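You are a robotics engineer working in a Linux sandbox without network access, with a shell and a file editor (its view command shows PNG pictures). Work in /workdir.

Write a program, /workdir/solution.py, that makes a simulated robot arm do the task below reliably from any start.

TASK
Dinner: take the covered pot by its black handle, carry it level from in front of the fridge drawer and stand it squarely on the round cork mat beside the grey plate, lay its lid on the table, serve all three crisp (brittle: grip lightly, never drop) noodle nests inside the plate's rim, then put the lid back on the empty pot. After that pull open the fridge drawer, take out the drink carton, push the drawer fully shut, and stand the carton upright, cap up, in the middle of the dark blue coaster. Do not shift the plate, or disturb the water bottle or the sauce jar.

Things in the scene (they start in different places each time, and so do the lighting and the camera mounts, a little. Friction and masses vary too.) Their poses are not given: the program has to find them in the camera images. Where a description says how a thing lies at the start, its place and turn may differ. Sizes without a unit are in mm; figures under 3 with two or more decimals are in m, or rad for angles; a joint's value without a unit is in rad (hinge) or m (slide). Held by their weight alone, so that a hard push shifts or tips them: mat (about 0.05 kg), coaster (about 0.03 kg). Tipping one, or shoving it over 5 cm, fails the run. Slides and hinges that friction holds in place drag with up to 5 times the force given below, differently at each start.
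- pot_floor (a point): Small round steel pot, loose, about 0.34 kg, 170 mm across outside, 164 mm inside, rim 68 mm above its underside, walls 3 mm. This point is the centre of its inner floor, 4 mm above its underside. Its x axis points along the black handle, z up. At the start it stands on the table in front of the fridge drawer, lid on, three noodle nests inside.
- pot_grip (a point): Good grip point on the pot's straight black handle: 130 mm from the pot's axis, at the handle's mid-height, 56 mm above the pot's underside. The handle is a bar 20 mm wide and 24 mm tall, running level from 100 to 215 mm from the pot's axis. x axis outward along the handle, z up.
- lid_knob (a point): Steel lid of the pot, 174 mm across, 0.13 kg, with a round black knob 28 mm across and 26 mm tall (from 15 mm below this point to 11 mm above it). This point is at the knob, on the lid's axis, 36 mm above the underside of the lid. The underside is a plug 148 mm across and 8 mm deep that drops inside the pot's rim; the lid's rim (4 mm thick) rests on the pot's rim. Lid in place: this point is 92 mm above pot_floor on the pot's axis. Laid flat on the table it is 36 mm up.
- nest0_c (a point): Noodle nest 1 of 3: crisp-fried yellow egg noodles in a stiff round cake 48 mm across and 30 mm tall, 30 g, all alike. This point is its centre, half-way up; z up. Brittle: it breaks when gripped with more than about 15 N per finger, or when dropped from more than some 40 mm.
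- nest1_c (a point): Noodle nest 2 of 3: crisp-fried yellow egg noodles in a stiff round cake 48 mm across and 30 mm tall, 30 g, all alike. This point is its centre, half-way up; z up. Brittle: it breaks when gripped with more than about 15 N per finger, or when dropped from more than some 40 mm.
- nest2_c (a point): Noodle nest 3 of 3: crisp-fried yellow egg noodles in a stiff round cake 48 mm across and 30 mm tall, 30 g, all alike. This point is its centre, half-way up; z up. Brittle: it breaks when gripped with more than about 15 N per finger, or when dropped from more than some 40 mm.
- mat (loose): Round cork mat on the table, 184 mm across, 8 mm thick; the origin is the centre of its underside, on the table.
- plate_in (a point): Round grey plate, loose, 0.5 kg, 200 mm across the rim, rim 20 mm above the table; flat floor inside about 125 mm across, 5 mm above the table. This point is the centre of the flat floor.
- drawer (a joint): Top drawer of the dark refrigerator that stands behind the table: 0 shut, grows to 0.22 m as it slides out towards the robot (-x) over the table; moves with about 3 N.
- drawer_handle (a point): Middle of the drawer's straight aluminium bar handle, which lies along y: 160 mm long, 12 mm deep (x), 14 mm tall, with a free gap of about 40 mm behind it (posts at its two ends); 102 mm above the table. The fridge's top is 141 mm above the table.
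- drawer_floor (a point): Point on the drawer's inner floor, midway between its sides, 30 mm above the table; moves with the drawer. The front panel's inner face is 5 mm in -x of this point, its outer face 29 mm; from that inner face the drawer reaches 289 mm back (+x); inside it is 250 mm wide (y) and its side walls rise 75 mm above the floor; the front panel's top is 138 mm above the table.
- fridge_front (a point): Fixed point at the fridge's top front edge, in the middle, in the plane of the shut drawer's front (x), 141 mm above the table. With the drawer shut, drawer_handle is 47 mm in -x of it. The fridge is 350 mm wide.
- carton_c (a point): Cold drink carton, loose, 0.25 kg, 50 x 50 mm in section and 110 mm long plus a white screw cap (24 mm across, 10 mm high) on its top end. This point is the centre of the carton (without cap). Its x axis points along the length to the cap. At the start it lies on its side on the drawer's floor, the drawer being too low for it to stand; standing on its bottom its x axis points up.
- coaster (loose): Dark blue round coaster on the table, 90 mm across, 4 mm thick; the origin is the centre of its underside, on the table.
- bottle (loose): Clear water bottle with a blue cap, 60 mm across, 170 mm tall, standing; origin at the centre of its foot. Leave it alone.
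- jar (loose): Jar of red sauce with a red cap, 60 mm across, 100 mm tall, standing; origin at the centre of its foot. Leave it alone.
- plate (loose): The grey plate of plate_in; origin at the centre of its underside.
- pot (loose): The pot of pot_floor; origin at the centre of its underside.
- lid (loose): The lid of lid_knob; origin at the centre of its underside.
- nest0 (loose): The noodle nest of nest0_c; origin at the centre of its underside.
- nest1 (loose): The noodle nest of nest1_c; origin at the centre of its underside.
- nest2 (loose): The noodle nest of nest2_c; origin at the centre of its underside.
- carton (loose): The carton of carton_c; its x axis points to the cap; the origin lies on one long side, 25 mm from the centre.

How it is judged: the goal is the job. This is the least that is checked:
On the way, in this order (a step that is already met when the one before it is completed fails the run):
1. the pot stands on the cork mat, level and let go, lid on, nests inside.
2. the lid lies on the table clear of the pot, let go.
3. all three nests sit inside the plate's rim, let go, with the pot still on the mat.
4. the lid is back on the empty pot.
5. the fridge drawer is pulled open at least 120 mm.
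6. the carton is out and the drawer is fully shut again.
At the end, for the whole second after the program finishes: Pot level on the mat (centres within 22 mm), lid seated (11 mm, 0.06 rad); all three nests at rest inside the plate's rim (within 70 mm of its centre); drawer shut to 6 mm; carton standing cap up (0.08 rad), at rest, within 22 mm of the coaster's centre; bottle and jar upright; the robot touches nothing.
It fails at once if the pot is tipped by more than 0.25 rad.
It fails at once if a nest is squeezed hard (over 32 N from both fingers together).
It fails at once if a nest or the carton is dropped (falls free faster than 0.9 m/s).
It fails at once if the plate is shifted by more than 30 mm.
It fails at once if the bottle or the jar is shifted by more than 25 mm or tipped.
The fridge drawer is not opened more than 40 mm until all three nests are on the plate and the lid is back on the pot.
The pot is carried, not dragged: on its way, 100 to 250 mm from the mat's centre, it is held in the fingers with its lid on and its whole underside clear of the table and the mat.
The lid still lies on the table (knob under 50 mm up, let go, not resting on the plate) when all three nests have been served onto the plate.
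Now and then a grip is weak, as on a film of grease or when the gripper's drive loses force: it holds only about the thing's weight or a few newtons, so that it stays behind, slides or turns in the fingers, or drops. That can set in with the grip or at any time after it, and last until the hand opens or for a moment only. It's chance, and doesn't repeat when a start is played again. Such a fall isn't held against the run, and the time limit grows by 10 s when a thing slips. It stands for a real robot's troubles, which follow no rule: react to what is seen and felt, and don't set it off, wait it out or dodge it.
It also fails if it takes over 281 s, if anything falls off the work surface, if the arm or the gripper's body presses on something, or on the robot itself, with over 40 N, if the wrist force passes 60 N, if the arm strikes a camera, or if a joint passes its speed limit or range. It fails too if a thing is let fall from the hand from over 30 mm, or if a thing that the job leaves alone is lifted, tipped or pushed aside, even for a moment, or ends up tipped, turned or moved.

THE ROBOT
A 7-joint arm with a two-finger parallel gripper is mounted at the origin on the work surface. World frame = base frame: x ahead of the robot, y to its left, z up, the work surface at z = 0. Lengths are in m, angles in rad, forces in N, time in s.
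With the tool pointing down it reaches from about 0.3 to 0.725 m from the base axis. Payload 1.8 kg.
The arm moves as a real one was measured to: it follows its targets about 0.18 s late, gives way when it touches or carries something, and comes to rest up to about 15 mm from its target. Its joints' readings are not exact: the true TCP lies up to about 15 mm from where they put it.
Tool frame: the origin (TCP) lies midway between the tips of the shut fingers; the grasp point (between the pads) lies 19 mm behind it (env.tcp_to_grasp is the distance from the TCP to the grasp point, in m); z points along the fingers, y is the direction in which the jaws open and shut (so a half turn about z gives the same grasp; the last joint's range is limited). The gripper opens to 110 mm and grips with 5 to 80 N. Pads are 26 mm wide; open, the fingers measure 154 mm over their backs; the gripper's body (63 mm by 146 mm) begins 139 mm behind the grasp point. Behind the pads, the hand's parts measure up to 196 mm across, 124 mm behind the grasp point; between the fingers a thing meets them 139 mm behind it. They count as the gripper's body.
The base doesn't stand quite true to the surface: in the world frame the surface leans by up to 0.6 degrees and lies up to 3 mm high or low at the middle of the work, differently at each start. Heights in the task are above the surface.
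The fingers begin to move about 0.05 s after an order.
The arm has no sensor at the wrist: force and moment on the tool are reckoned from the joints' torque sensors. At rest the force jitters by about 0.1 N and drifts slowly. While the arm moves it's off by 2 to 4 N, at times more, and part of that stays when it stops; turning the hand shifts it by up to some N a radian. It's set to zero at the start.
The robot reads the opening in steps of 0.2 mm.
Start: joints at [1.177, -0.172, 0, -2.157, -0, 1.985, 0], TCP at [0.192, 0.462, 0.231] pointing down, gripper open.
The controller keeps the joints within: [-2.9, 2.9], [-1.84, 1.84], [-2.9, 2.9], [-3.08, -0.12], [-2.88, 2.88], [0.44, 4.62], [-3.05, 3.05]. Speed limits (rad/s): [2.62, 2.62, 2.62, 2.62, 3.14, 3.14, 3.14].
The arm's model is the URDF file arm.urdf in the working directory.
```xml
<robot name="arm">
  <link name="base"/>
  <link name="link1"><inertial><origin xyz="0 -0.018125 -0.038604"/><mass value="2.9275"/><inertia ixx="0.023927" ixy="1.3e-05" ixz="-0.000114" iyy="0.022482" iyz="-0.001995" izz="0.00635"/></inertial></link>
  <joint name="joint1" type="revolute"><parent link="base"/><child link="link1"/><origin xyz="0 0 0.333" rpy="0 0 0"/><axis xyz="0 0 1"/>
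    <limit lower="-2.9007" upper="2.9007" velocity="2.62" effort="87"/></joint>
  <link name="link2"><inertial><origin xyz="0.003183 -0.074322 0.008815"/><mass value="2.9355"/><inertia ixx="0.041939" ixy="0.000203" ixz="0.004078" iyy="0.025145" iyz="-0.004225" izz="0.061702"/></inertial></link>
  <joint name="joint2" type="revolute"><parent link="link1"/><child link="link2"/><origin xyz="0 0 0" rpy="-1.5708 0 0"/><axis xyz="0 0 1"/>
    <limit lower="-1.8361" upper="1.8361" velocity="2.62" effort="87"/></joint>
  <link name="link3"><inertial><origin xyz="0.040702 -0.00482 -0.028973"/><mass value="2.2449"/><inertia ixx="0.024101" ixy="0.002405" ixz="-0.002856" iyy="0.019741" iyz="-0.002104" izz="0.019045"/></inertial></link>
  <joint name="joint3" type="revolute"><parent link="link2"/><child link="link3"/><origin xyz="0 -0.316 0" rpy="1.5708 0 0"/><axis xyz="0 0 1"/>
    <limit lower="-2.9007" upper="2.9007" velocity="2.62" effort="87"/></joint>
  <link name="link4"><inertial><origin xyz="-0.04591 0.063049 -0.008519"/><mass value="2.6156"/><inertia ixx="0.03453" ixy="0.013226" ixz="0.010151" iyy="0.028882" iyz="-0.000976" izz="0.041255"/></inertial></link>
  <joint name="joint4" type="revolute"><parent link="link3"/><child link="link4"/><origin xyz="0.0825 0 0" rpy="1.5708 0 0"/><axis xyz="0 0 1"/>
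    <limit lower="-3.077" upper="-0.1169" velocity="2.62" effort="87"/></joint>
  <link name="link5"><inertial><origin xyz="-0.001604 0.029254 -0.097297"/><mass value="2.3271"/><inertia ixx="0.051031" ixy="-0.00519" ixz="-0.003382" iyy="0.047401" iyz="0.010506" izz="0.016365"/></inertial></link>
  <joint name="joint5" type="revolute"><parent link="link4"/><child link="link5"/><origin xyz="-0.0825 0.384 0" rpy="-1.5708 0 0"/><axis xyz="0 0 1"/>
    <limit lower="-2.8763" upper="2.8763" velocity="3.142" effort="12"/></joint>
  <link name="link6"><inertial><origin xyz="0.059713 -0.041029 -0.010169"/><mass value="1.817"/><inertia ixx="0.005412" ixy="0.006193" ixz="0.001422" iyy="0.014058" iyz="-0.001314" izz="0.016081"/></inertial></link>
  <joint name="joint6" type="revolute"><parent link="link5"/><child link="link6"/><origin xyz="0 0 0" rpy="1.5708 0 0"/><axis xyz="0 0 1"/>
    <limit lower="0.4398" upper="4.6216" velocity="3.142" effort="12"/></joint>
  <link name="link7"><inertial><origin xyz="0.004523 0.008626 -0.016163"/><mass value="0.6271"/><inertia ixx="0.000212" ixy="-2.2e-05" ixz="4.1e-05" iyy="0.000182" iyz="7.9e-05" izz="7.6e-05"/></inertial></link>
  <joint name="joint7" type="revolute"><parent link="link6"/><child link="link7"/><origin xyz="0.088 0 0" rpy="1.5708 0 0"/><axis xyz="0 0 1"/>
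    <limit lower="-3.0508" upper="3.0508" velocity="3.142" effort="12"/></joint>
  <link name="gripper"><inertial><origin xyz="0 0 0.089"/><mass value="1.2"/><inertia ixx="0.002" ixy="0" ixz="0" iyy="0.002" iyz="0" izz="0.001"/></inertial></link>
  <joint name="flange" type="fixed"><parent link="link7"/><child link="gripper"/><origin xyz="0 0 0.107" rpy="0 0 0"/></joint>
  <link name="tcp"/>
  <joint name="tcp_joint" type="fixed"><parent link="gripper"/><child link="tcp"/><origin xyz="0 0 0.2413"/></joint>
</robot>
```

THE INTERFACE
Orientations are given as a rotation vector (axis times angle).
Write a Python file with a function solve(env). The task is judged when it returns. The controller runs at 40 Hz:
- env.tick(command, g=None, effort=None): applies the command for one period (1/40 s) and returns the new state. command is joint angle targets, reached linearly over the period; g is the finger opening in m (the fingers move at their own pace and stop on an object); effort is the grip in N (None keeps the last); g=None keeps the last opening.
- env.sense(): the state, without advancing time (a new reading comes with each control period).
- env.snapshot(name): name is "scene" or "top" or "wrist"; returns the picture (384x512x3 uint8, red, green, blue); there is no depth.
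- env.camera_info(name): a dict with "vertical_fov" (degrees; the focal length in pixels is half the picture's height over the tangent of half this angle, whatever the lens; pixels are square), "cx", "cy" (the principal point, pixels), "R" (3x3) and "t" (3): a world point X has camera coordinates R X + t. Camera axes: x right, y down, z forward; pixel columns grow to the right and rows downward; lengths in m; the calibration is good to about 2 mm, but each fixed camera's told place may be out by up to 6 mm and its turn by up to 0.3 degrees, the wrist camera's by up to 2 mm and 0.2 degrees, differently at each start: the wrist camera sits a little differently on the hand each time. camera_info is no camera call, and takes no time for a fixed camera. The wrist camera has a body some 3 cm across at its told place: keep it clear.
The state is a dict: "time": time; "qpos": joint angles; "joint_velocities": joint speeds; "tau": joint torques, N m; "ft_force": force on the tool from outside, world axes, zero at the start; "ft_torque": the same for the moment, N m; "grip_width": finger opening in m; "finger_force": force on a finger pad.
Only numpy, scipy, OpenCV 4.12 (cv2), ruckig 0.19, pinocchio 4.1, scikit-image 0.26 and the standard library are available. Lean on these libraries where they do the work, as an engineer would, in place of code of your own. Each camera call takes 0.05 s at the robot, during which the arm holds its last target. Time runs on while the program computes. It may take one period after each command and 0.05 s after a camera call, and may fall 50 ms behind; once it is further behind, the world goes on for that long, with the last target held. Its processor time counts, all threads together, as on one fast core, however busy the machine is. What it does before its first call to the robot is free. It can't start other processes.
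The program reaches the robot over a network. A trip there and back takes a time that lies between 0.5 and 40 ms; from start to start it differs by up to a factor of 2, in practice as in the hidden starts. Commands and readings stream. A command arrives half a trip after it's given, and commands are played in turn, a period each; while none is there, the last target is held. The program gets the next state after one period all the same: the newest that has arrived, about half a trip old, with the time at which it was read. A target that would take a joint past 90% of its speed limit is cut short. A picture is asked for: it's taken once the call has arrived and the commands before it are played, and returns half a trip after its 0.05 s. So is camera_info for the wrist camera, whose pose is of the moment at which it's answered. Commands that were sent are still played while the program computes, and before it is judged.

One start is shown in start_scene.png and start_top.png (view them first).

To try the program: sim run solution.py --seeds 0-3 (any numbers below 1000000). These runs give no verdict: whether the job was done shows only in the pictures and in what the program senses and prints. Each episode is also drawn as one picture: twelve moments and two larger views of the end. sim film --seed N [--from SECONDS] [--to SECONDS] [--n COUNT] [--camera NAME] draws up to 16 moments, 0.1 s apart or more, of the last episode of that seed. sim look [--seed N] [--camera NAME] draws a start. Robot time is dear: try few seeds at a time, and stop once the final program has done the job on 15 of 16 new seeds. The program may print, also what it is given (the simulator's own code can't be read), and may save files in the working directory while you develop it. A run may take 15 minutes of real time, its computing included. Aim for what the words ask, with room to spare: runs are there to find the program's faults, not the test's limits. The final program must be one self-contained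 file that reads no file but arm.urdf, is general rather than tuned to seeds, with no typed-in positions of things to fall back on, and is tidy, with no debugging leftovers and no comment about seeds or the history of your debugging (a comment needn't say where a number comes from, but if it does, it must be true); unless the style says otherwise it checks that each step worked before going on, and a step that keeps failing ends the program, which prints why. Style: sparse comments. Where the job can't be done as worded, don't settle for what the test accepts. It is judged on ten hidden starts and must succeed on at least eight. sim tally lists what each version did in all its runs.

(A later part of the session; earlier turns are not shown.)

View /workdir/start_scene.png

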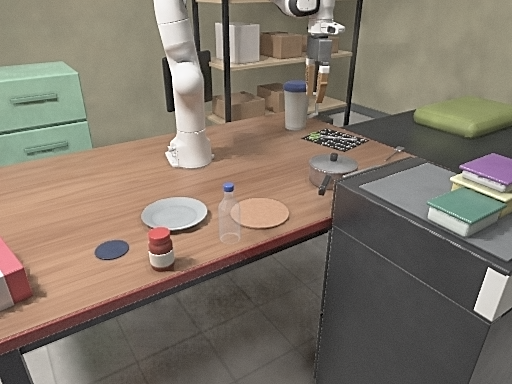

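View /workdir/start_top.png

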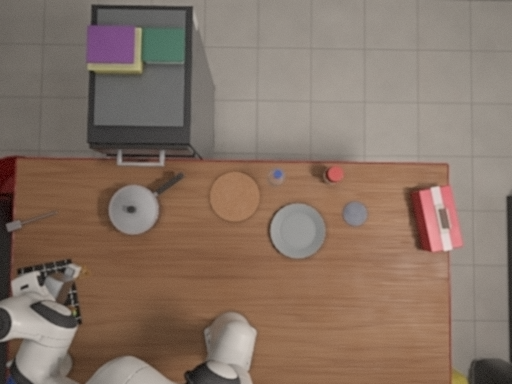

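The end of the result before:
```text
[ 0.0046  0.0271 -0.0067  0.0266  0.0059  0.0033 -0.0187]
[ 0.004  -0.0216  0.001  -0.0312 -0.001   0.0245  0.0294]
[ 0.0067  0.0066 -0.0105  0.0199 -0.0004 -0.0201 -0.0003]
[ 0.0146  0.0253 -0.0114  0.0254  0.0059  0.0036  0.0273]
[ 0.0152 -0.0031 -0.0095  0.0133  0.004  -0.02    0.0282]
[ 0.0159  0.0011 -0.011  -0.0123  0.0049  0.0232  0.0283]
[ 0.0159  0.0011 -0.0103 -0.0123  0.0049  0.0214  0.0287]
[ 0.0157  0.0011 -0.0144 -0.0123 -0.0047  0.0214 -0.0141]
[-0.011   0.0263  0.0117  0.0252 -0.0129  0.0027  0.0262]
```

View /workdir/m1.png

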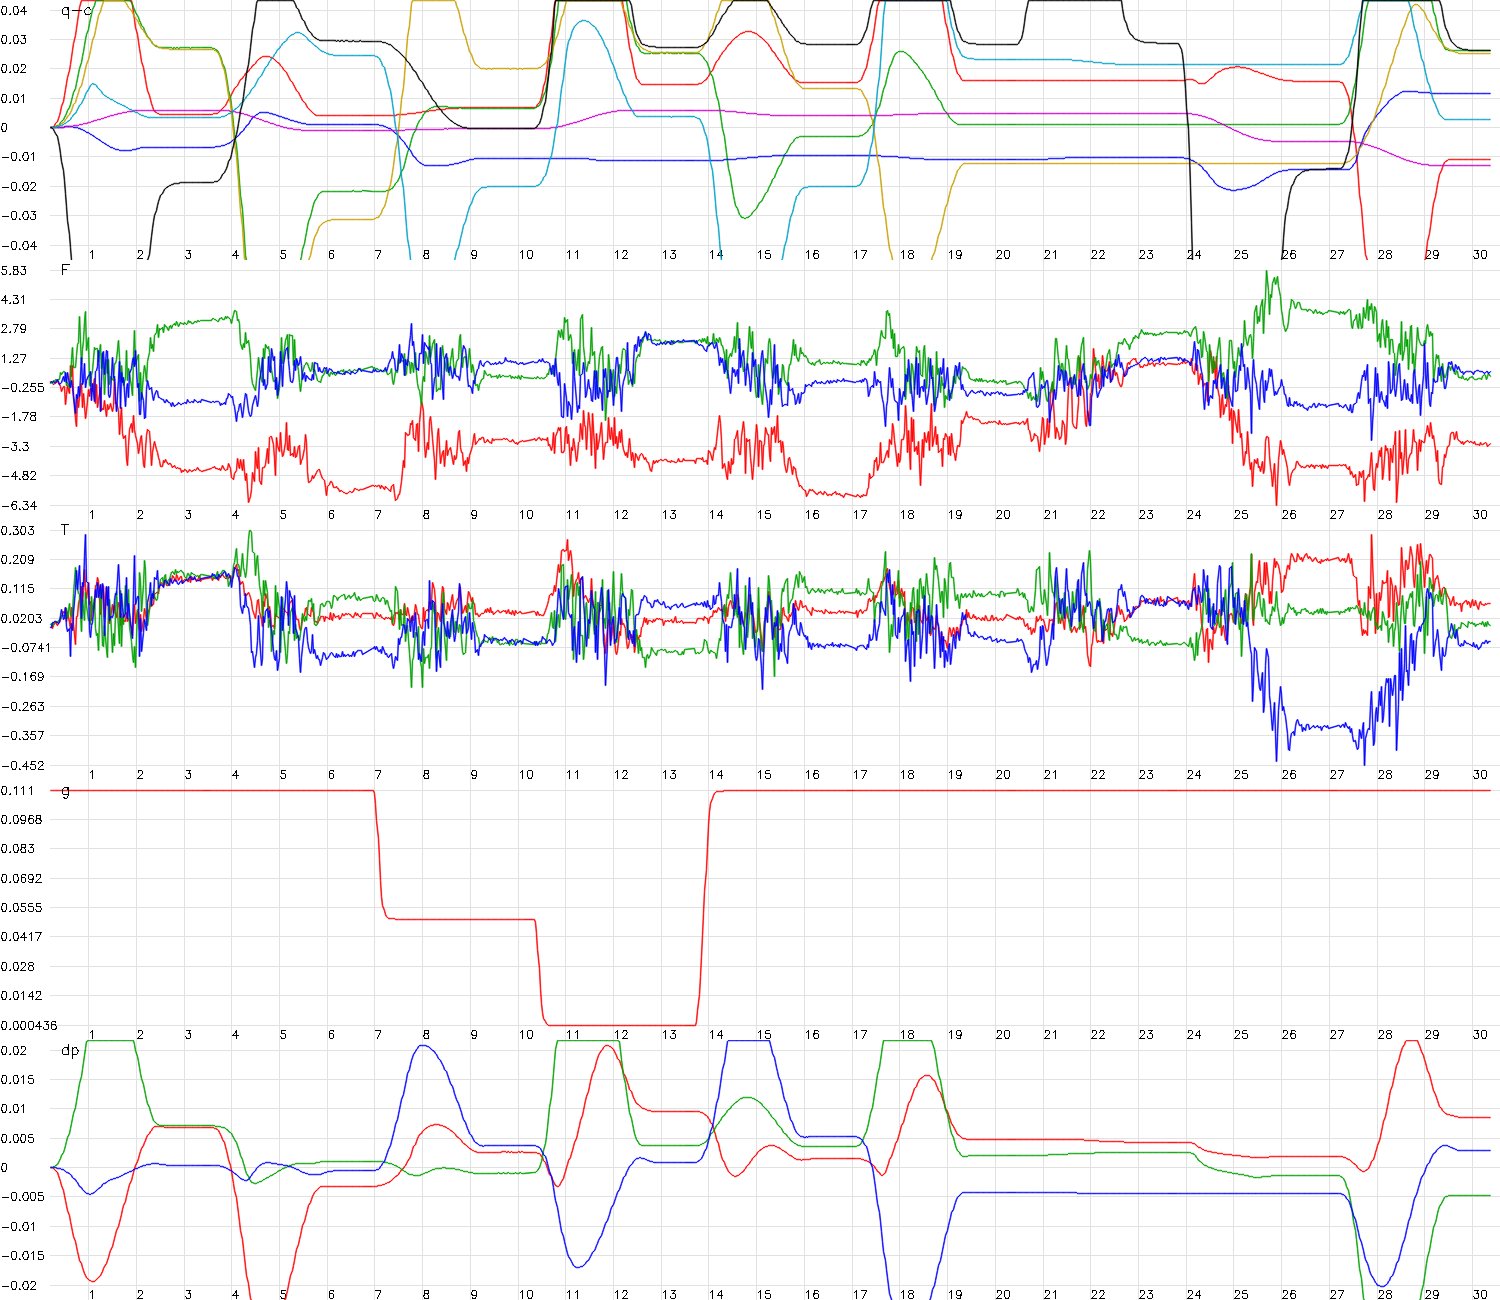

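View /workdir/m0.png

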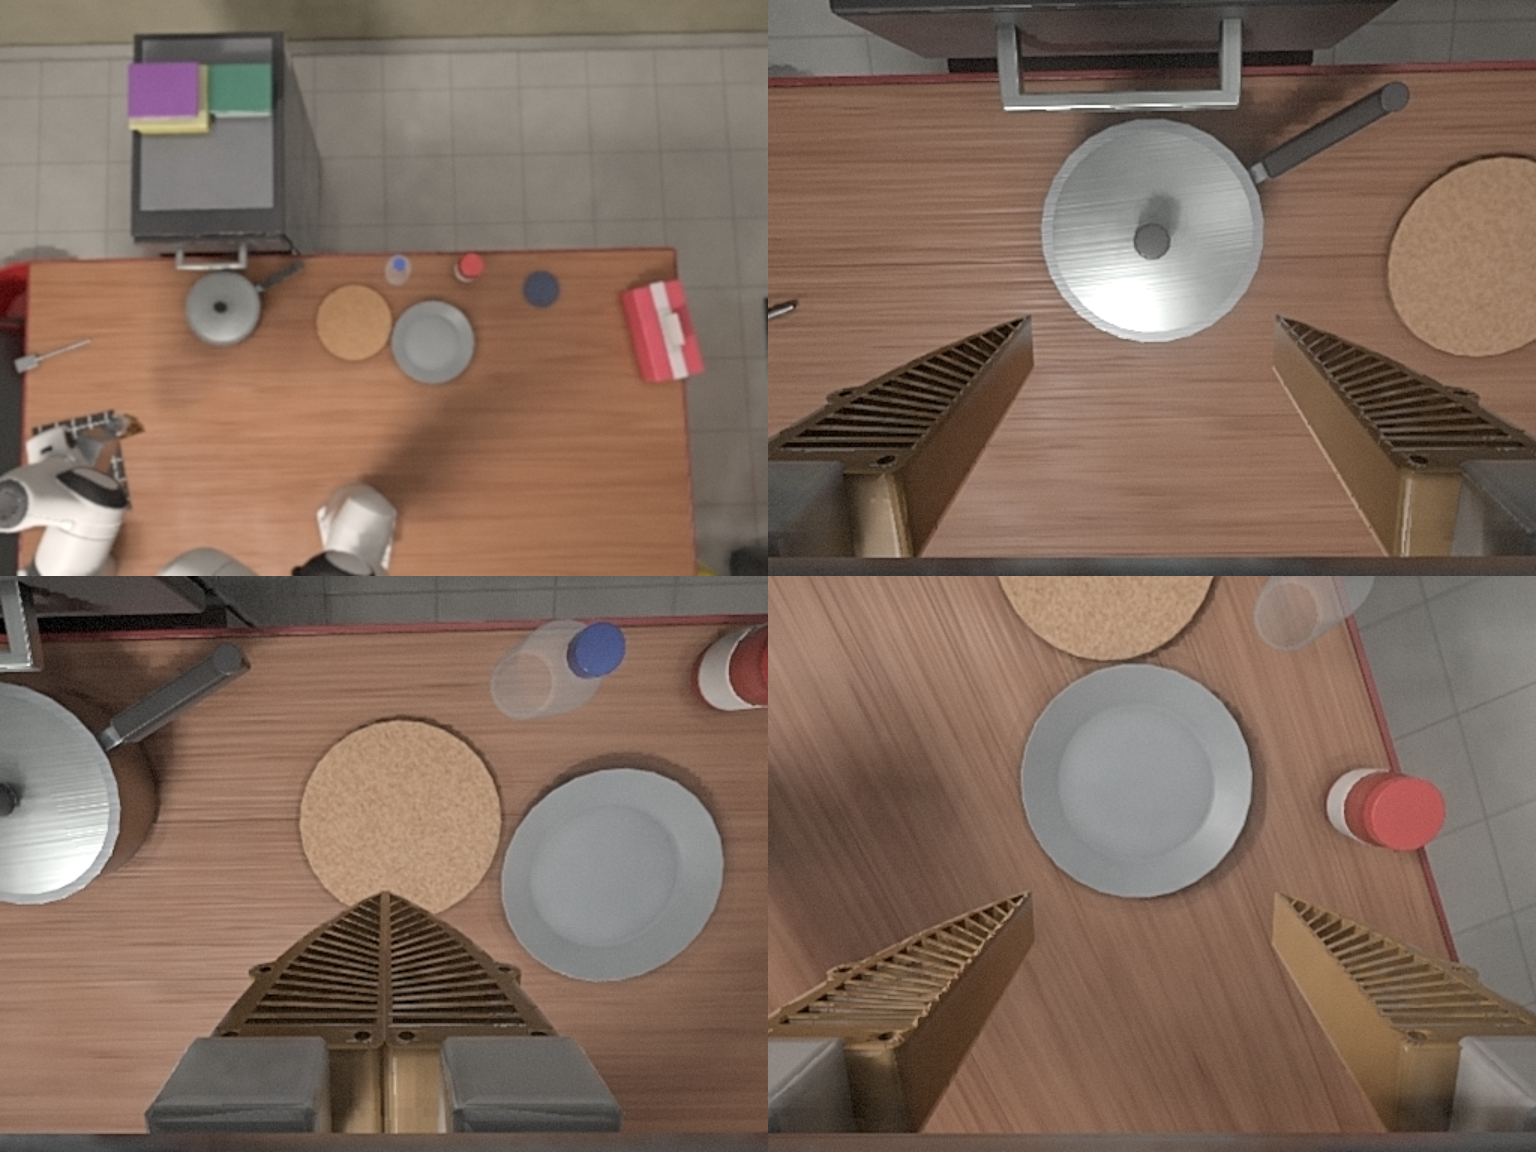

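```bash
cd /workdir; cat > dev/ident.py <<'E'
import sys;sys.path.insert(0,'dev')
import pickle,cv2,numpy as np
from plot import plot
from probe import *
from scipy.signal import savgol_filter
L,S=pickle.load(open('log/probe.pkl','rb'))
t=np.array([l[1]['time'] for l in L]); c=np.array([l[0] for l in L]); q=np.array([l[1]['qpos'] for l in L])
v=savgol_filter(q,7,3,deriv=1,delta=.025,axis=0); a=savgol_filter(q,9,3,deriv=2,delta=.025,axis=0)
print(np.unique(np.diff(t).round(4),return_counts=True))
for j in range(7):
    m=np.abs(v[:,j])>.02
    A=np.c_[v[m,j],np.sign(v[m,j]),np.ones(m.sum()),a[m,j]]; x,r,*_=np.linalg.lstsq(A,(c-q)[m,j],rcond=None)
    print(j,m.sum(),x.round(4),np.std(A@x-(c-q)[m,j]).round(4))
Kq=np.diag([40,30,50,25,35,25,10.]);Kx=np.diag([750,750,750,15,15,15.]);Dq=np.diag([4,6,5,5,3,2,1.]);Dx=np.diag([37,37,37,2,2,2.])
for fr in ['gripper','tcp']:
  for d in [0,1,2,3]:
    R=[]
    for i in range(len(t)):
        J=pin.computeFrameJacobian(M,D,q[i],M.getFrameId(fr),pin.LOCAL_WORLD_ALIGNED)
        Mm=pin.crba(M,D,q[i]); Mm=np.triu(Mm)+np.triu(Mm,1).T
        R.append((Kq+J.T@Kx@J)@(c[max(i-d,0)]-q[i])-(Dq+J.T@Dx@J)@v[i]-Mm@a[i])
    R=np.array(R); o=[]
    for j in range(7):
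        m=np.abs(v[:,j])>.02
        A=np.c_[v[m,j],np.sign(v[m,j]),np.ones(m.sum())]; x,r,*_=np.linalg.lstsq(A,R[m,j],rcond=None)
        o.append((*x.round(2).tolist(),float(np.std(A@x-R[m,j]).round(2))))
    print(fr,d,o)
    if fr=='gripper' and d==2: plot(t,[(str(j),np.c_[R[:,j],np.clip(v[:,j]*10,-1,1)]) for j in range(7)],'m1.png',H=180)
E
python3 dev/ident.py
```

View /workdir/m1.png

```text
(array([0.025, 0.2  ]), array([1143,    8]))
0 466 [ 0.1724  0.0109 -0.0009  0.0144] 0.0049
1 392 [ 0.2555  0.0084 -0.0044  0.0199] 0.0116
2 136 [-0.0656  0.0073  0.0058  0.0301] 0.008
3 386 [0.167  0.0275 0.0003 0.0183] 0.0107
4 0 [0. 0. 0. 0.] nan
5 359 [0.201  0.0115 0.0054 0.0196] 0.0089
6 594 [ 0.2061  0.0223 -0.0037  0.0127] 0.0057
gripper 0 [(23.71, 0.98, -0.44, 1.42), (10.06, 3.36, -0.25, 1.89), (33.22, 3.68, -1.94, 3.34), (23.05, 0.94, -0.47, 1.76), (0.0, 0.0, 0.0, nan), (-0.8, 0.61, -0.56, 0.46), (2.15, 0.54, -0.03, 0.37)]
gripper 1 [(18.54, 0.87, -0.38, 0.99), (7.84, 3.03, -0.21, 1.51), (18.02, 3.17, -1.42, 2.41), (18.53, 1.13, -0.45, 1.38), (0.0, 0.0, 0.0, nan), (-0.89, 0.59, -0.52, 0.4), (1.56, 0.51, -0.07, 0.24)]
gripper 2 [(13.28, 0.78, -0.32, 0.66), (5.54, 2.7, -0.17, 1.14), (5.25, 2.62, -0.89, 1.49), (13.93, 1.32, -0.43, 1.01), (0.0, 0.0, 0.0, nan), (-0.98, 0.58, -0.48, 0.35), (0.97, 0.49, -0.11, 0.14)]
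gripper 3 [(7.95, 0.71, -0.25, 0.49), (3.19, 2.38, -0.13, 0.78), (-5.14, 2.01, -0.36, 0.61), (9.26, 1.52, -0.42, 0.65), (0.0, 0.0, 0.0, nan), (-1.07, 0.56, -0.45, 0.3), (0.36, 0.48, -0.14, 0.12)]
tcp 0 [(23.62, 1.65, -0.19, 1.24), (-2.44, 3.32, 0.26, 2.65), (33.24, 3.42, -1.97, 3.16), (19.21, 2.58, -0.77, 1.06), (0.0, 0.0, 0.0, nan), (-1.58, 1.86, -1.83, 1.6), (2.15, 0.54, -0.03, 0.37)]
tcp 1 [(18.44, 1.54, -0.12, 0.83), (-3.2, 2.92, 0.28, 2.25), (18.66, 2.98, -1.46, 2.32), (14.48, 2.68, -0.78, 0.84), (0.0, 0.0, 0.0, nan), (-1.8, 1.8, -1.71, 1.42), (1.56, 0.51, -0.07, 0.24)]
tcp 2 [(13.18, 1.46, -0.06, 0.53), (-3.99, 2.53, 0.31, 1.86), (6.26, 2.49, -0.95, 1.49), (9.67, 2.79, -0.79, 0.72), (0.0, 0.0, 0.0, nan), (-2.03, 1.74, -1.58, 1.25), (0.97, 0.49, -0.11, 0.14)]
tcp 3 [(7.85, 1.38, 0.01, 0.47), (-4.82, 2.13, 0.33, 1.48), (-4.0, 1.97, -0.43, 0.71), (4.78, 2.89, -0.8, 0.73), (0.0, 0.0, 0.0, nan), (-2.26, 1.68, -1.46, 1.08), (0.36, 0.48, -0.14, 0.12)]
numpy/_core/_methods.py:222: RuntimeWarning: Degrees of freedom <= 0 for slice
  ret = _var(a, axis=axis, dtype=dtype, out=out, ddof=ddof,
numpy/_core/_methods.py:180: RuntimeWarning: invalid value encountered in divide
  arrmean = um.true_divide(arrmean, div, out=arrmean,
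numpy/_core/_methods.py:214: RuntimeWarning: invalid value encountered in scalar divide
  ret = ret.dtype.type(ret / rcount)
```

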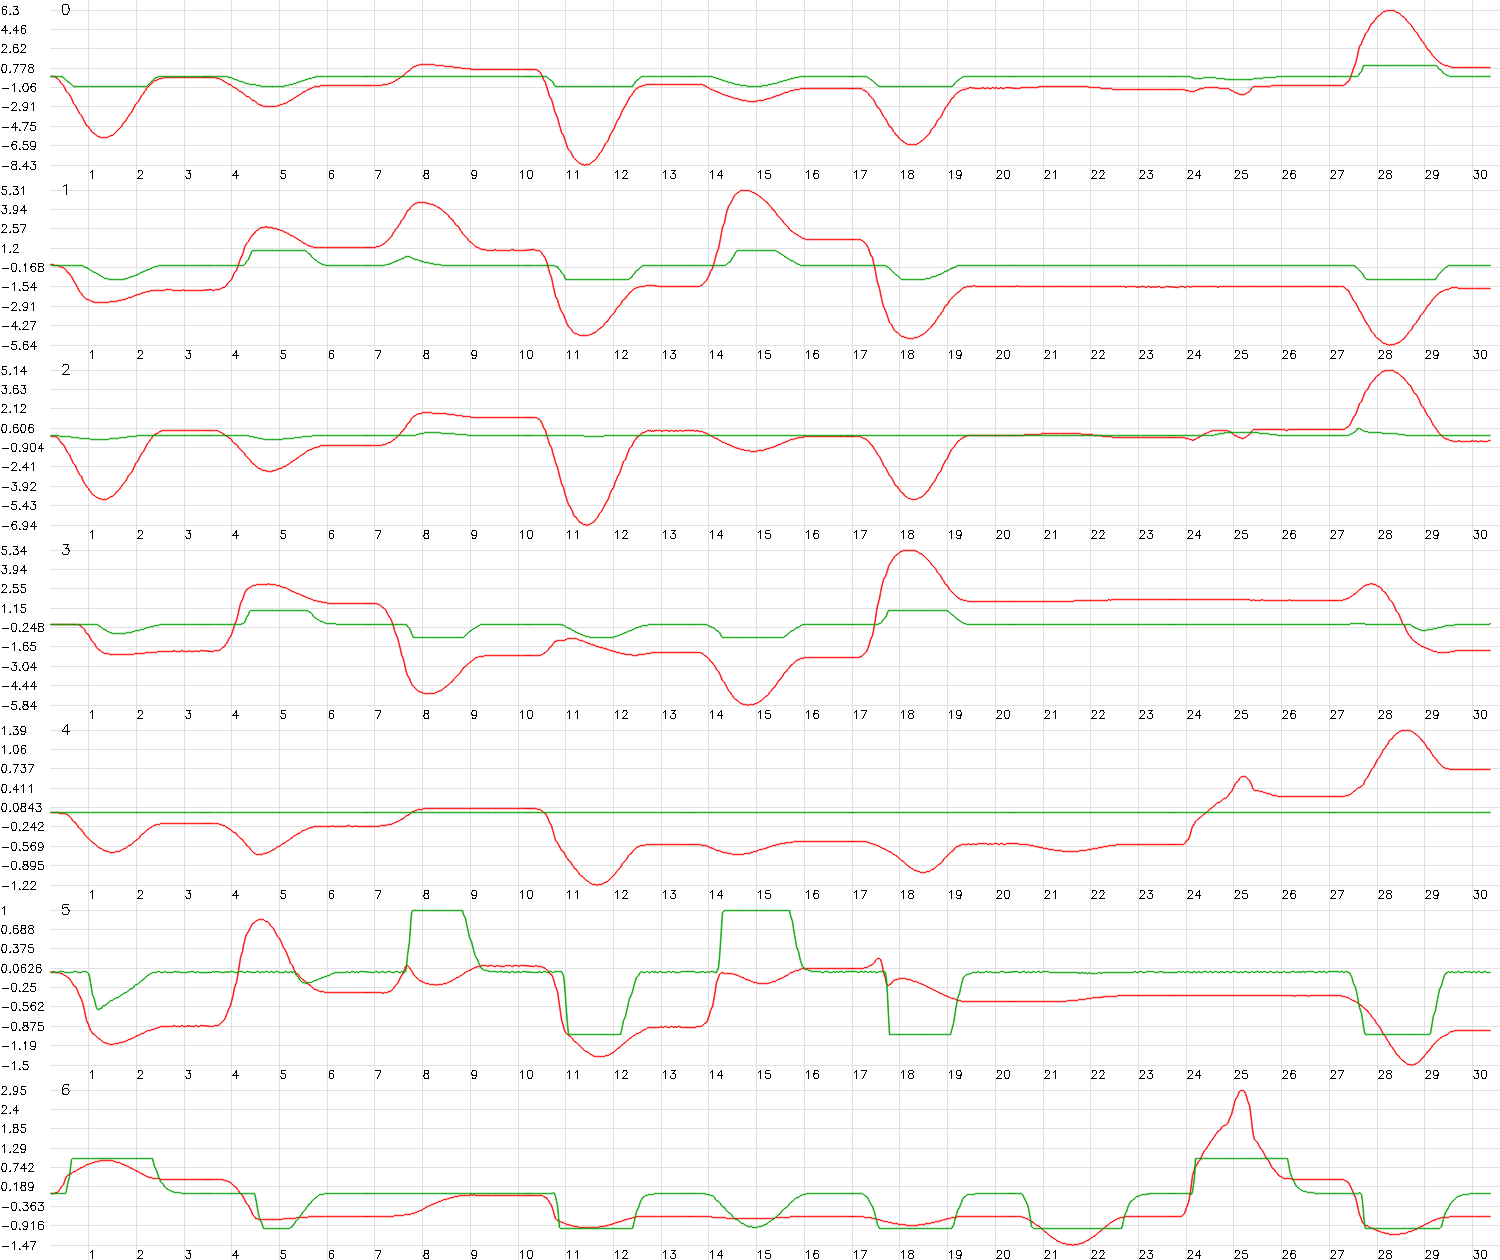

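```bash
cd /workdir; cat > dev/circ.py <<'E'
import sys;sys.path.insert(0,'dev')
import pickle,cv2,numpy as np
from probe import *
from scipy.optimize import least_squares
from scipy.ndimage import map_coordinates, gaussian_filter1d
L,S=pickle.load(open('log/probe.pkl','rb'))
class V:
    def __init__(s,im,ci): s.im=im; s.f=192/np.tan(np.radians(ci['vertical_fov'])/2); s.c=np.array([ci['cx'],ci['cy']]); s.R=np.array(ci['R']); s.t=np.array(ci['t']); s.o=-s.R.T@s.t; s.lab=cv2.cvtColor(im.astype(np.float32)/255,cv2.COLOR_RGB2Lab)
    def proj(s,X): Y=X@s.R.T+s.t; return Y[...,:2]/Y[...,2:]*s.f+s.c
    def plane(s,u,z,k=0): 
        n=(np.array(u)-s.c)/s.f; n=n*(1+k*(n*n).sum(-1,keepdims=True)); d=np.concatenate([n,np.ones_like(n[...,:1])],-1)@s.R; return s.o+d*((z-s.o[2])/d[...,2:])
def edges(v,c,r,w):
    a=np.linspace(0,2*np.pi,120,endpoint=False); rr=r+np.linspace(-w,w,61)
    P=c+np.stack([np.cos(a)[:,None]*rr,np.sin(a)[:,None]*rr,0*a[:,None]*rr],-1); u=v.proj(P)
    pr=np.stack([map_coordinates(v.lab[...,k],[u[...,1],u[...,0]],order=1) for k in range(3)],-1)*[.5,1,1]
    g=np.linalg.norm(gaussian_filter1d(pr,1.5,axis=1,order=1),axis=-1); i=g.argmax(1); U=u[np.arange(120),i]
    ok=(u[...,0].min(1)>1)&(u[...,0].max(1)<510)&(u[...,1].min(1)>1)&(u[...,1].max(1)<370)
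    return U[ok]
top=V(*S[0][1:3]); W=[V(*s[1:3]) for s in S if s[0]=='wrist']
obj={'lid':(top.plane([149,205],.072),.087),'mat':(top.plane([236,215],.008),.092),'plate':(top.plane([289,228],.02),.1)}
E=[]
for n,(c0,r) in obj.items():
    print(n,c0.round(4))
    for i,v in enumerate(W):
        c=c0.copy()
        for w in (.025,.012,.006):
            U=edges(v,c,r,w)
            if len(U)<70:break
            f=lambda x,k=0:np.linalg.norm(v.plane(U,x[2],k)[:,:2]-x[:2],axis=1)-r
            s=least_squares(f,c,loss='cauchy',f_scale=.001); c=s.x
        else:
            print('  ',i,len(U),c.round(4),np.median(np.abs(s.fun)).round(5),'at nominal z',v.plane(v.proj(c),c0[2]).round(4))
            E.append((v,U,c,r))
for k in (-.05,0,.03,.06,.1,.15):
    o=[least_squares(lambda x:np.linalg.norm(v.plane(U,x[2],k)[:,:2]-x[:2],axis=1)-r,c,loss='cauchy',f_scale=.001) for v,U,c,r in E]
    print(k,sum(s.cost for s in o),[round(s.x[2]*1000,1).item() for s in o])
E
python3 dev/circ.py
```

```text
lid [0.489  0.3113 0.072 ]
   1 78 [0.5048 0.3067 0.0767] 0.00035 at nominal z [0.5056 0.3067 0.072 ]
   2 120 [0.5049 0.3046 0.0762] 0.00027 at nominal z [0.5044 0.3047 0.072 ]
   3 120 [0.5042 0.3054 0.0769] 0.00024 at nominal z [0.5037 0.3055 0.072 ]
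mat [0.4498 0.0083 0.008 ]
   2 76 [ 0.467  -0.0025  0.0107] 0.00029 at nominal z [ 0.4665 -0.0043  0.008 ]
   4 120 [ 0.4655 -0.0059  0.0119] 0.00024 at nominal z [ 0.465 -0.006  0.008]
   5 120 [ 0.4643 -0.0051  0.0117] 0.00023 at nominal z [ 0.4636 -0.0046  0.008 ]
   6 120 [ 0.4616 -0.0086  0.0083] 0.00034 at nominal z [ 0.4616 -0.0084  0.008 ]
   8 120 [ 0.4633 -0.0072  0.0069] 0.00056 at nominal z [ 0.4633 -0.0079  0.008 ]
   9 120 [ 0.466 -0.006  0.013] 0.00021 at nominal z [ 0.4663 -0.006   0.008 ]
plate [ 0.3984 -0.1835  0.02  ]
   4 120 [ 0.4123 -0.1967  0.0252] 0.00024 at nominal z [ 0.4109 -0.199   0.02  ]
   5 95 [ 0.4114 -0.1964  0.0251] 0.00025 at nominal z [ 0.4094 -0.1989  0.02  ]
   6 120 [ 0.4083 -0.1998  0.0242] 0.00021 at nominal z [ 0.4076 -0.1994  0.02  ]
   7 120 [ 0.4075 -0.2022  0.0244] 0.00019 at nominal z [ 0.4072 -0.2025  0.02  ]
   8 120 [ 0.4106 -0.1998  0.024 ] 0.00023 at nominal z [ 0.4104 -0.1987  0.02  ]
   9 120 [ 0.4127 -0.1967  0.0258] 0.00022 at nominal z [ 0.4125 -0.1987  0.02  ]
-0.05 0.0003188823707885267 [71.4, 74.8, 74.9, -0.6, 10.7, 9.9, -6.2, -4.9, 7.4, 15.1, 18.8, 22.4, 22.2, 22.7, 16.4]
0 0.0002345933049315386 [76.7, 76.2, 76.9, 10.7, 11.9, 11.7, 8.3, 6.9, 13.0, 25.2, 25.1, 24.2, 24.4, 24.0, 25.8]
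0.03 0.0002720316575877405 [79.8, 77.0, 78.0, 17.7, 12.6, 12.7, 17.0, 15.5, 16.2, 31.1, 28.7, 25.2, 25.7, 24.7, 31.3]
0.06 0.00035388424047746276 [82.7, 77.9, 79.2, 24.1, 13.3, 13.8, 25.3, 23.4, 19.4, 36.8, 31.1, 26.2, 27.0, 25.4, 36.8]
0.1 0.00048074034415463535 [86.3, 78.9, 80.7, 31.0, 14.2, 15.2, 36.1, 32.0, 23.6, 44.4, 35.6, 27.6, 28.7, 26.4, 44.1]
0.15 0.0006340780271893271 [90.1, 80.3, 82.5, 38.0, 15.4, 17.0, 51.8, 39.1, 28.8, 54.2, 42.5, 29.3, 30.9, 27.6, 53.3]
```

```bash
cd /workdir; cat > dev/probe2.py <<'E'
import numpy as np, pinocchio as pin, cv2, pickle, time
from collections import deque
from scipy.spatial.transform import Rotation as Rot
M=pin.buildModelFromUrdf('arm.urdf'); D=M.createData(); F=M.getFrameId('tcp'); G=M.getFrameId('gripper')
def fk(q):
    pin.framesForwardKinematics(M,D,np.array(q)); T=D.oMf[F]; return T.translation.copy(),T.rotation.copy()
def ik(p,R,q):
    q=q.copy()
    for i in range(3):
        a,B=fk(q); e=np.r_[p-a,pin.log3(R@B.T)]
        J=pin.computeFrameJacobian(M,D,q,F,pin.LOCAL_WORLD_ALIGNED)
        Ji=np.linalg.pinv(J); n=np.zeros(7); n[2]=-q[2]*.1
        q+=Ji@e+(np.eye(7)-Ji@J)@n
    return q
def down(y): return Rot.from_euler('z',y).as_matrix()@np.diag([1,-1,-1.])
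Kq=np.diag([40,30,50,25,35,25,10.]);Kx=np.diag([750,750,750,15,15,15.])
FR=np.array([.8,1.3,.6,1.6,.5,.45,.5]); FD=np.array([.009,.012,.008,.02,.008,.015,.02])
def solve(env):
    L=[]; s=env.sense(); q=np.array(s['qpos']); p,R=fk(q); yaw=1.177
    H=deque([q]*8,8); trim=np.zeros(7); d=np.zeros(7); cfg=(0.5,3,0)
    def step(qn):
        nonlocal q,s,trim,d
        d=np.clip(d+(qn-q)/.002,-1,1); q=qn; e=H[0]-s['qpos']; r=H[0]; H.append(q)
        trim=np.clip(trim+cfg[1]*.025*np.clip(e,-.01,.01),-.08,.08)
        ff=0
        if cfg[2]==1: ff=FD*d
        if cfg[2]==2:
            J=pin.computeFrameJacobian(M,D,q,G,pin.LOCAL_WORLD_ALIGNED); ff=np.linalg.solve(Kq+J.T@Kx@J,FR*d)
        c=q+trim+cfg[0]*e+ff; L.append((c,r,s)); s=env.tick(c)
    def go(p1,y1,T,W=32):
        nonlocal p,yaw
        N=int(T*40); p1=np.array(p1)
        for i in range(1,N+W+1):
            u=min(i/N,1); u=u**3*(10-15*u+6*u*u); step(ik(p+(p1-p)*u,down(yaw+(y1-yaw)*u),q))
        p,yaw=p1,y1
    go((.4,.1,.3),0,2)
    for cfg in [(1,4,0),(1,4,1),(1,4,2),(2,7,0),(2,7,2)]:
        go((.5,-.1,.3),.8,1.3); go((.5,-.1,.22),.8,1); go((.506,-.105,.22),.8,.4); go((.4,.1,.3),0,1.3)
    pickle.dump(L,open('log/probe2.pkl','wb'))
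E
sim run dev/probe2.py --seeds 2; python3 -c "
import sys;sys.path.insert(0,'dev')
from plot import plot
from probe2 import *
L=pickle.load(open('log/probe2.pkl','rb'))
t=[l[2]['time'] for l in L]; c=np.array([l[1] for l in L]); q=np.array([l[2]['qpos'] for l in L])
plot(t,[('q-r',q-c,(-.02,.02)),('F',[l[2]['ft_force'] for l in L]),('p',[fk(a)[0] for a in c]),('dp',[fk(a)[0]-fk(b)[0] for a,b in zip(q,c)],(-.008,.008))],'m1.png',W=1800,H=300)
"
```

View /workdir/m1.png

```text
seed 2: stopped at 28.37 s: joint 7 passed its speed limit (28.37 s)
  peaks (forces smoothed over 0.04 s; joint_speed as a share of its limit): {'wrist_N': 37.8, 'joint_speed': 1.11}
seed 2 drawn, picture: /workdir/pics/film_2_2.png
1 run
Traceback (most recent call last):
  File "<string>", line 5, in <module>
    L=pickle.load(open('log/probe2.pkl','rb'))
                  ~~~~^^^^^^^^^^^^^^^^^^^^^^^
FileNotFoundError: [Errno 2] No such file or directory: 'log/probe2.pkl'
```

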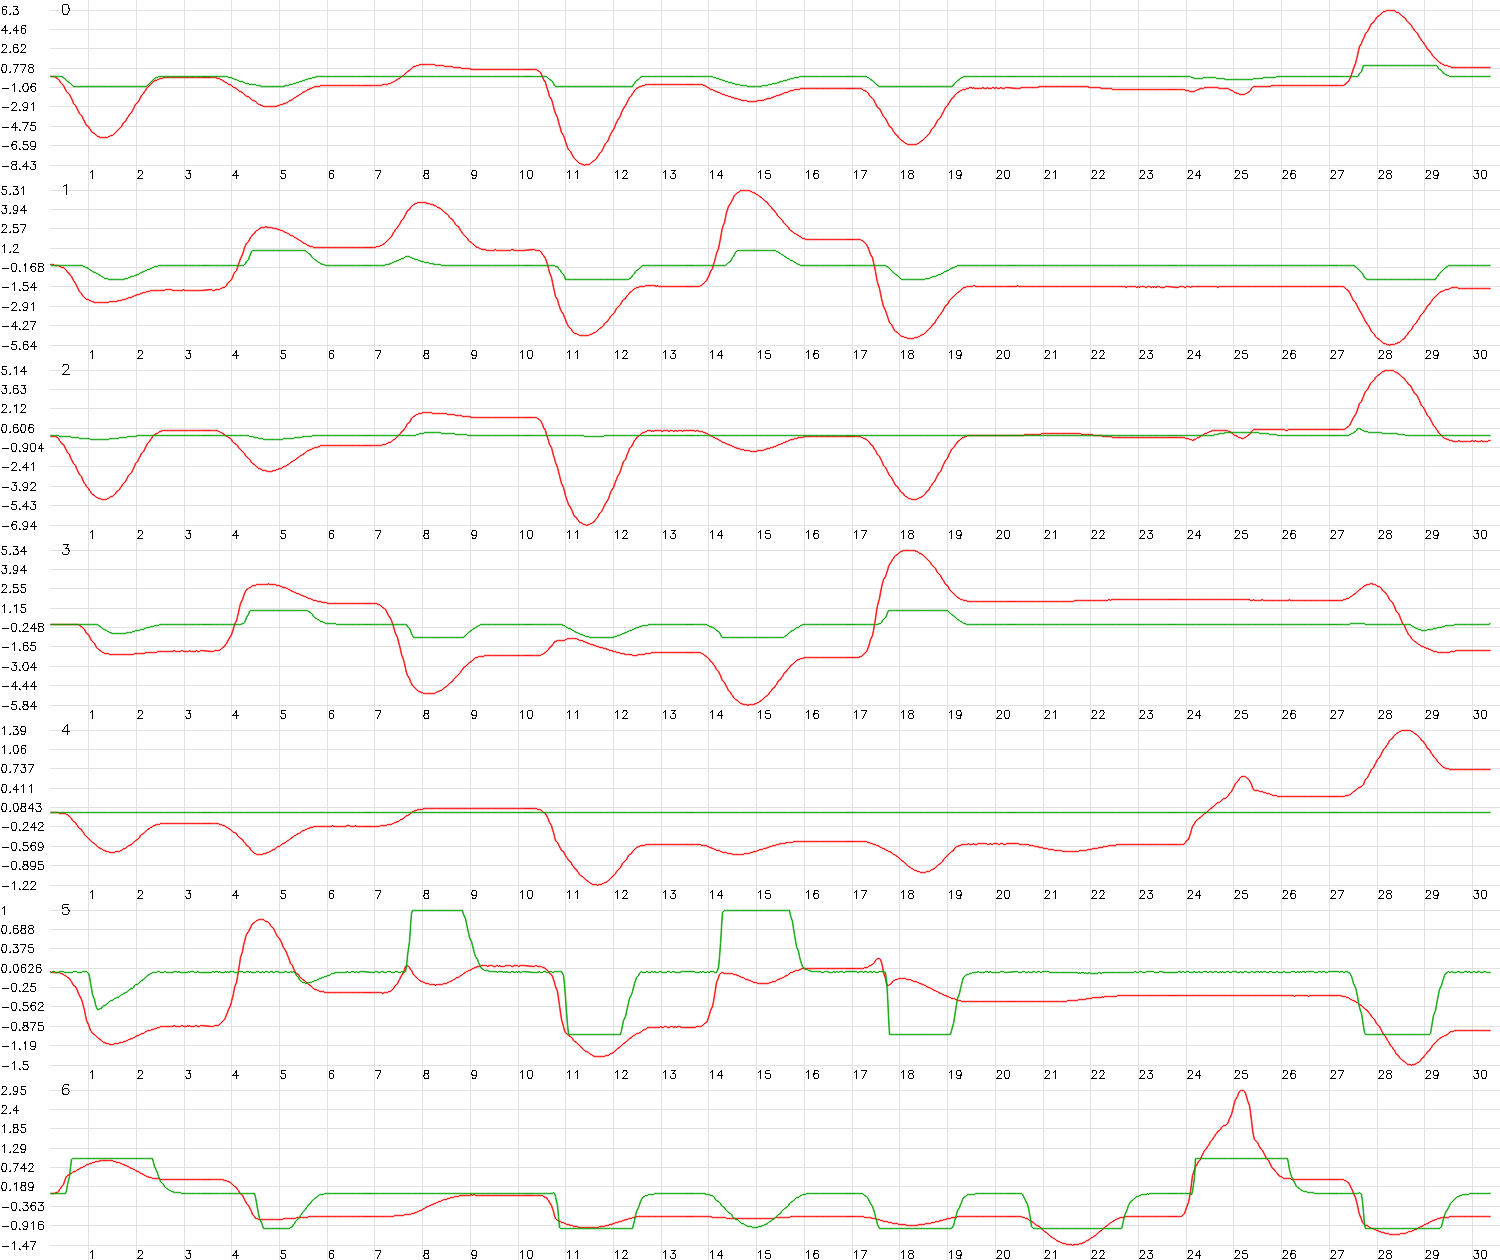

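```bash
cd /workdir; sed -i 's/\[(1,4,0),(1,4,1),(1,4,2),(2,7,0),(2,7,2)\]/[(0,2.5,0),(0,2.5,2),(0.4,3,1),(0.4,3,2)]/; s/^    pickle.dump/        pickle.dump/' dev/probe2.py; sim run dev/probe2.py --seeds 2; cat > dev/p2.py <<'E'
import sys;sys.path.insert(0,'dev')
from plot import plot
from probe2 import *
L=pickle.load(open('log/probe2.pkl','rb'))
t=[l[2]['time'] for l in L]; c=np.array([l[1] for l in L]); q=np.array([l[2]['qpos'] for l in L])
plot(t,[('q-r',q-c,(-.02,.02)),('F',[l[2]['ft_force'] for l in L]),('p',[fk(a)[0] for a in c]),('dp',[fk(a)[0]-fk(b)[0] for a,b in zip(q,c)],(-.008,.008))],'m1.png',W=1800,H=300)
E
python3 dev/p2.py
```

View /workdir/m1.png

```text
seed 2: ran (32.91 s)
  peaks (forces smoothed over 0.04 s; joint_speed as a share of its limit): {'wrist_N': 2.29, 'joint_speed': 0.56}
seed 2 drawn, picture: /workdir/pics/film_3_2.png
1 run
```

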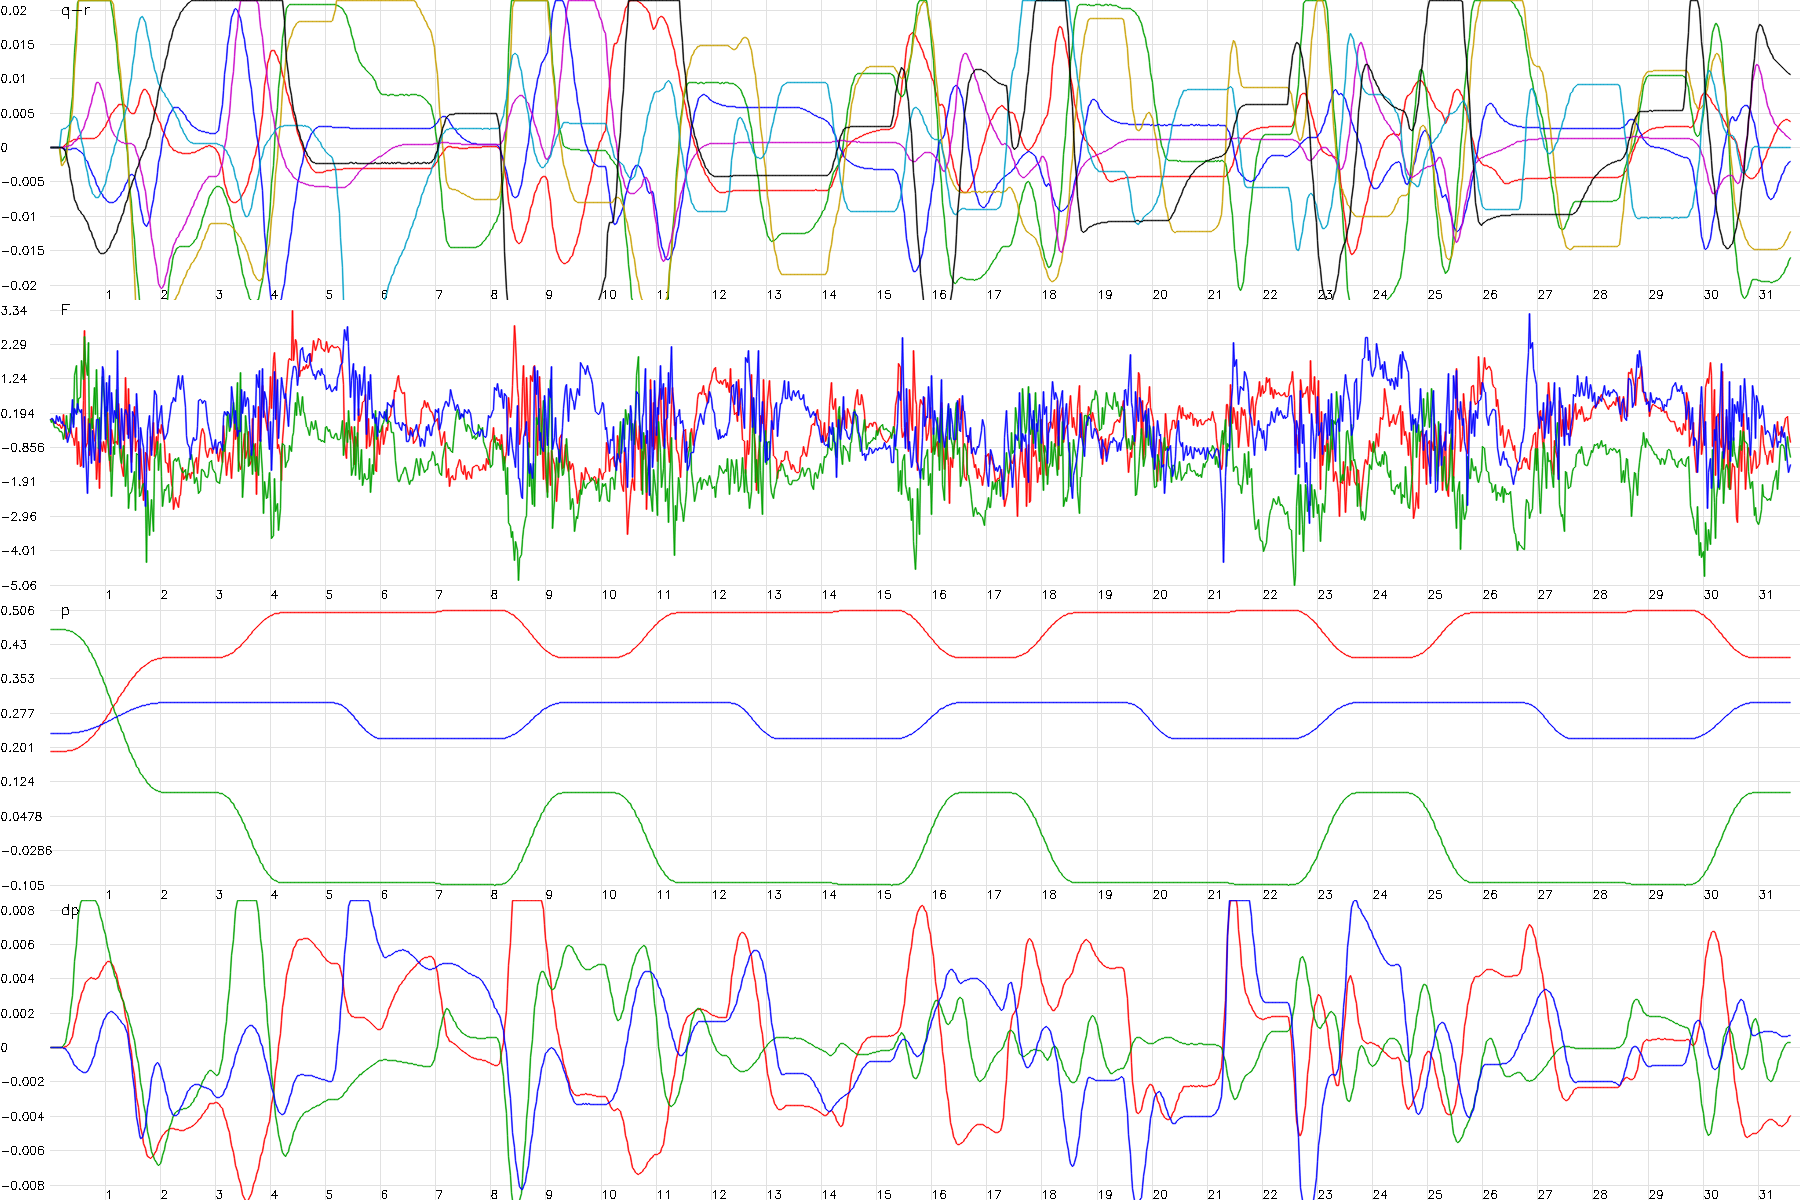

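```bash
cd /workdir; cat > dev/fitplant.py <<'E'
import os; os.environ['OMP_NUM_THREADS']='1'
import sys;sys.path.insert(0,'dev')
from probe2 import *
from plot import plot
def terms(q):
    J=pin.computeFrameJacobian(M,D,q,G,pin.LOCAL_WORLD_ALIGNED); Mm=pin.crba(M,D,q); Mm=np.triu(Mm)+np.triu(Mm,1).T
    return Mm,J.copy(),fk(q)[1][:,2]
x0=np.r_[np.log([40,30,50,25,35,25,10,750,15, 4,6,5,5,3,2,1,37,2, .8,1.3,.6,1.6,.5,.45,.5, .3,.1]),0.,3.]
def mats(X,Mm,J,z):
    P=np.exp(X[:,:27]); Jv=J[None,:3]+X[:,27,None,None]*np.cross(J[3:].T,z).T[None]; A=Jv.transpose(0,2,1)@Jv; B=J[3:].T@J[3:]; I=np.eye(7)
    K=P[:,:7,None]*I+P[:,7,None,None]*A+P[:,8,None,None]*B; Dm=P[:,9:16,None]*I+P[:,16,None,None]*A+P[:,17,None,None]*B
    return Mm+P[:,[25]*4+[26]*3][:,:,None]*I,K,Dm,P[:,18:25]
def sub(q,v,f,c,Mm,K,Dm,fr,h,ext=0):
    Ai=np.linalg.inv(Mm+h*Dm); v=(Ai@((Mm@v[...,None])+h*(K@(c-q)[...,None])+h*f[...,None]+h*ext))[...,0]
    for it in range(4):
        for j in range(7):
            n=np.clip(f[:,j]-v[:,j]/(h*Ai[:,j,j]),-fr[:,j],fr[:,j]); v=v+h*Ai[:,:,j]*(n-f[:,j])[:,None]; f[:,j]=n
    return q+h*v,v,f
def sim(X,t,c,qm,T):
    n=len(X); q=np.tile(qm[0],(n,1)); v=q*0; f=q*0; out=[]
    for i in range(len(t)):
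        m=mats(X,*T[i])
        for k in range(2):
            u=np.clip(i-1+(k+1)/2-X[:,28],0,len(t)-1.001); a=u.astype(int); cc=c[a]+(c[a+1]-c[a])*(u-a)[:,None]
            q,v,f=sub(q,v,f,cc,*m,.0125)
        out.append(q)
    return np.array(out)
if __name__=='__main__':
    L=pickle.load(open('log/probe2.pkl','rb')); t=np.array([l[2]['time'] for l in L[1:]]); c=np.array([l[0] for l in L[:-1]]); qm=np.array([l[2]['qpos'] for l in L[1:]])
    T=[terms(q) for q in qm]; x=x0.copy(); st=np.r_[[.03]*27,.005,.05]; pr=np.r_[[.01]*27,.02,.001]
    for it in range(12):
        o=sim(np.vstack([x,x+np.diag(st)]),t,c,qm,T); r=(o[:,0]-qm).ravel(); Jc=((o[:,1:]-o[:,:1])/st[None,:,None]).transpose(0,2,1).reshape(-1,len(x))
        print(it,np.sqrt((r.reshape(-1,7)**2).mean(0)).round(4))
        x=x-np.clip(.8*np.linalg.solve(Jc.T@Jc+np.diag(pr**2)+1e-4*np.eye(29),Jc.T@r+pr**2*(x-x0)),-.4,.4)
    print(np.exp(x[:27]).round(2),x[27:]); np.save('log/plant.npy',x)
E
time python3 dev/fitplant.py
```

```text
0 [0.0133 0.015  0.0078 0.0126 0.0106 0.0101 0.0233]
1 [0.0028 0.0054 0.0033 0.0059 0.0092 0.0046 0.0139]
2 [0.0018 0.003  0.0019 0.0035 0.0083 0.0027 0.0089]
3 [0.0011 0.0029 0.0016 0.0029 0.0048 0.0027 0.0058]
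4 [0.0008 0.0029 0.0016 0.0028 0.0011 0.0028 0.0048]
5 [0.0008 0.0029 0.0016 0.0027 0.001  0.0029 0.0046]
6 [0.0008 0.0029 0.0016 0.0027 0.001  0.0029 0.0046]
7 [0.0008 0.0029 0.0016 0.0027 0.001  0.0029 0.0046]
8 [0.0008 0.0029 0.0016 0.0027 0.001  0.0029 0.0046]
9 [0.0008 0.0029 0.0016 0.0027 0.001  0.0029 0.0046]
10 [0.0008 0.0029 0.0016 0.0027 0.001  0.0029 0.0046]
11 [0.0008 0.0029 0.0016 0.0027 0.001  0.0029 0.0046]
[6.9850e+01 5.2020e+01 9.8870e+01 3.7520e+01 6.5200e+01 3.3360e+01
 2.9800e+00 4.5999e+02 1.9410e+01 1.1700e+01 1.3720e+01 1.5360e+01
 7.7300e+00 7.8900e+00 4.1100e+00 7.7000e-01 3.4420e+01 2.4900e+00
 1.4200e+00 1.1800e+00 1.2700e+00 1.9500e+00 1.7000e+00 5.9000e-01
 4.3000e-01 3.6000e-01 2.0000e-02] [0.01482284 2.73656952]

real	0m9.643s
user	0m9.585s
sys	0m0.052s
```

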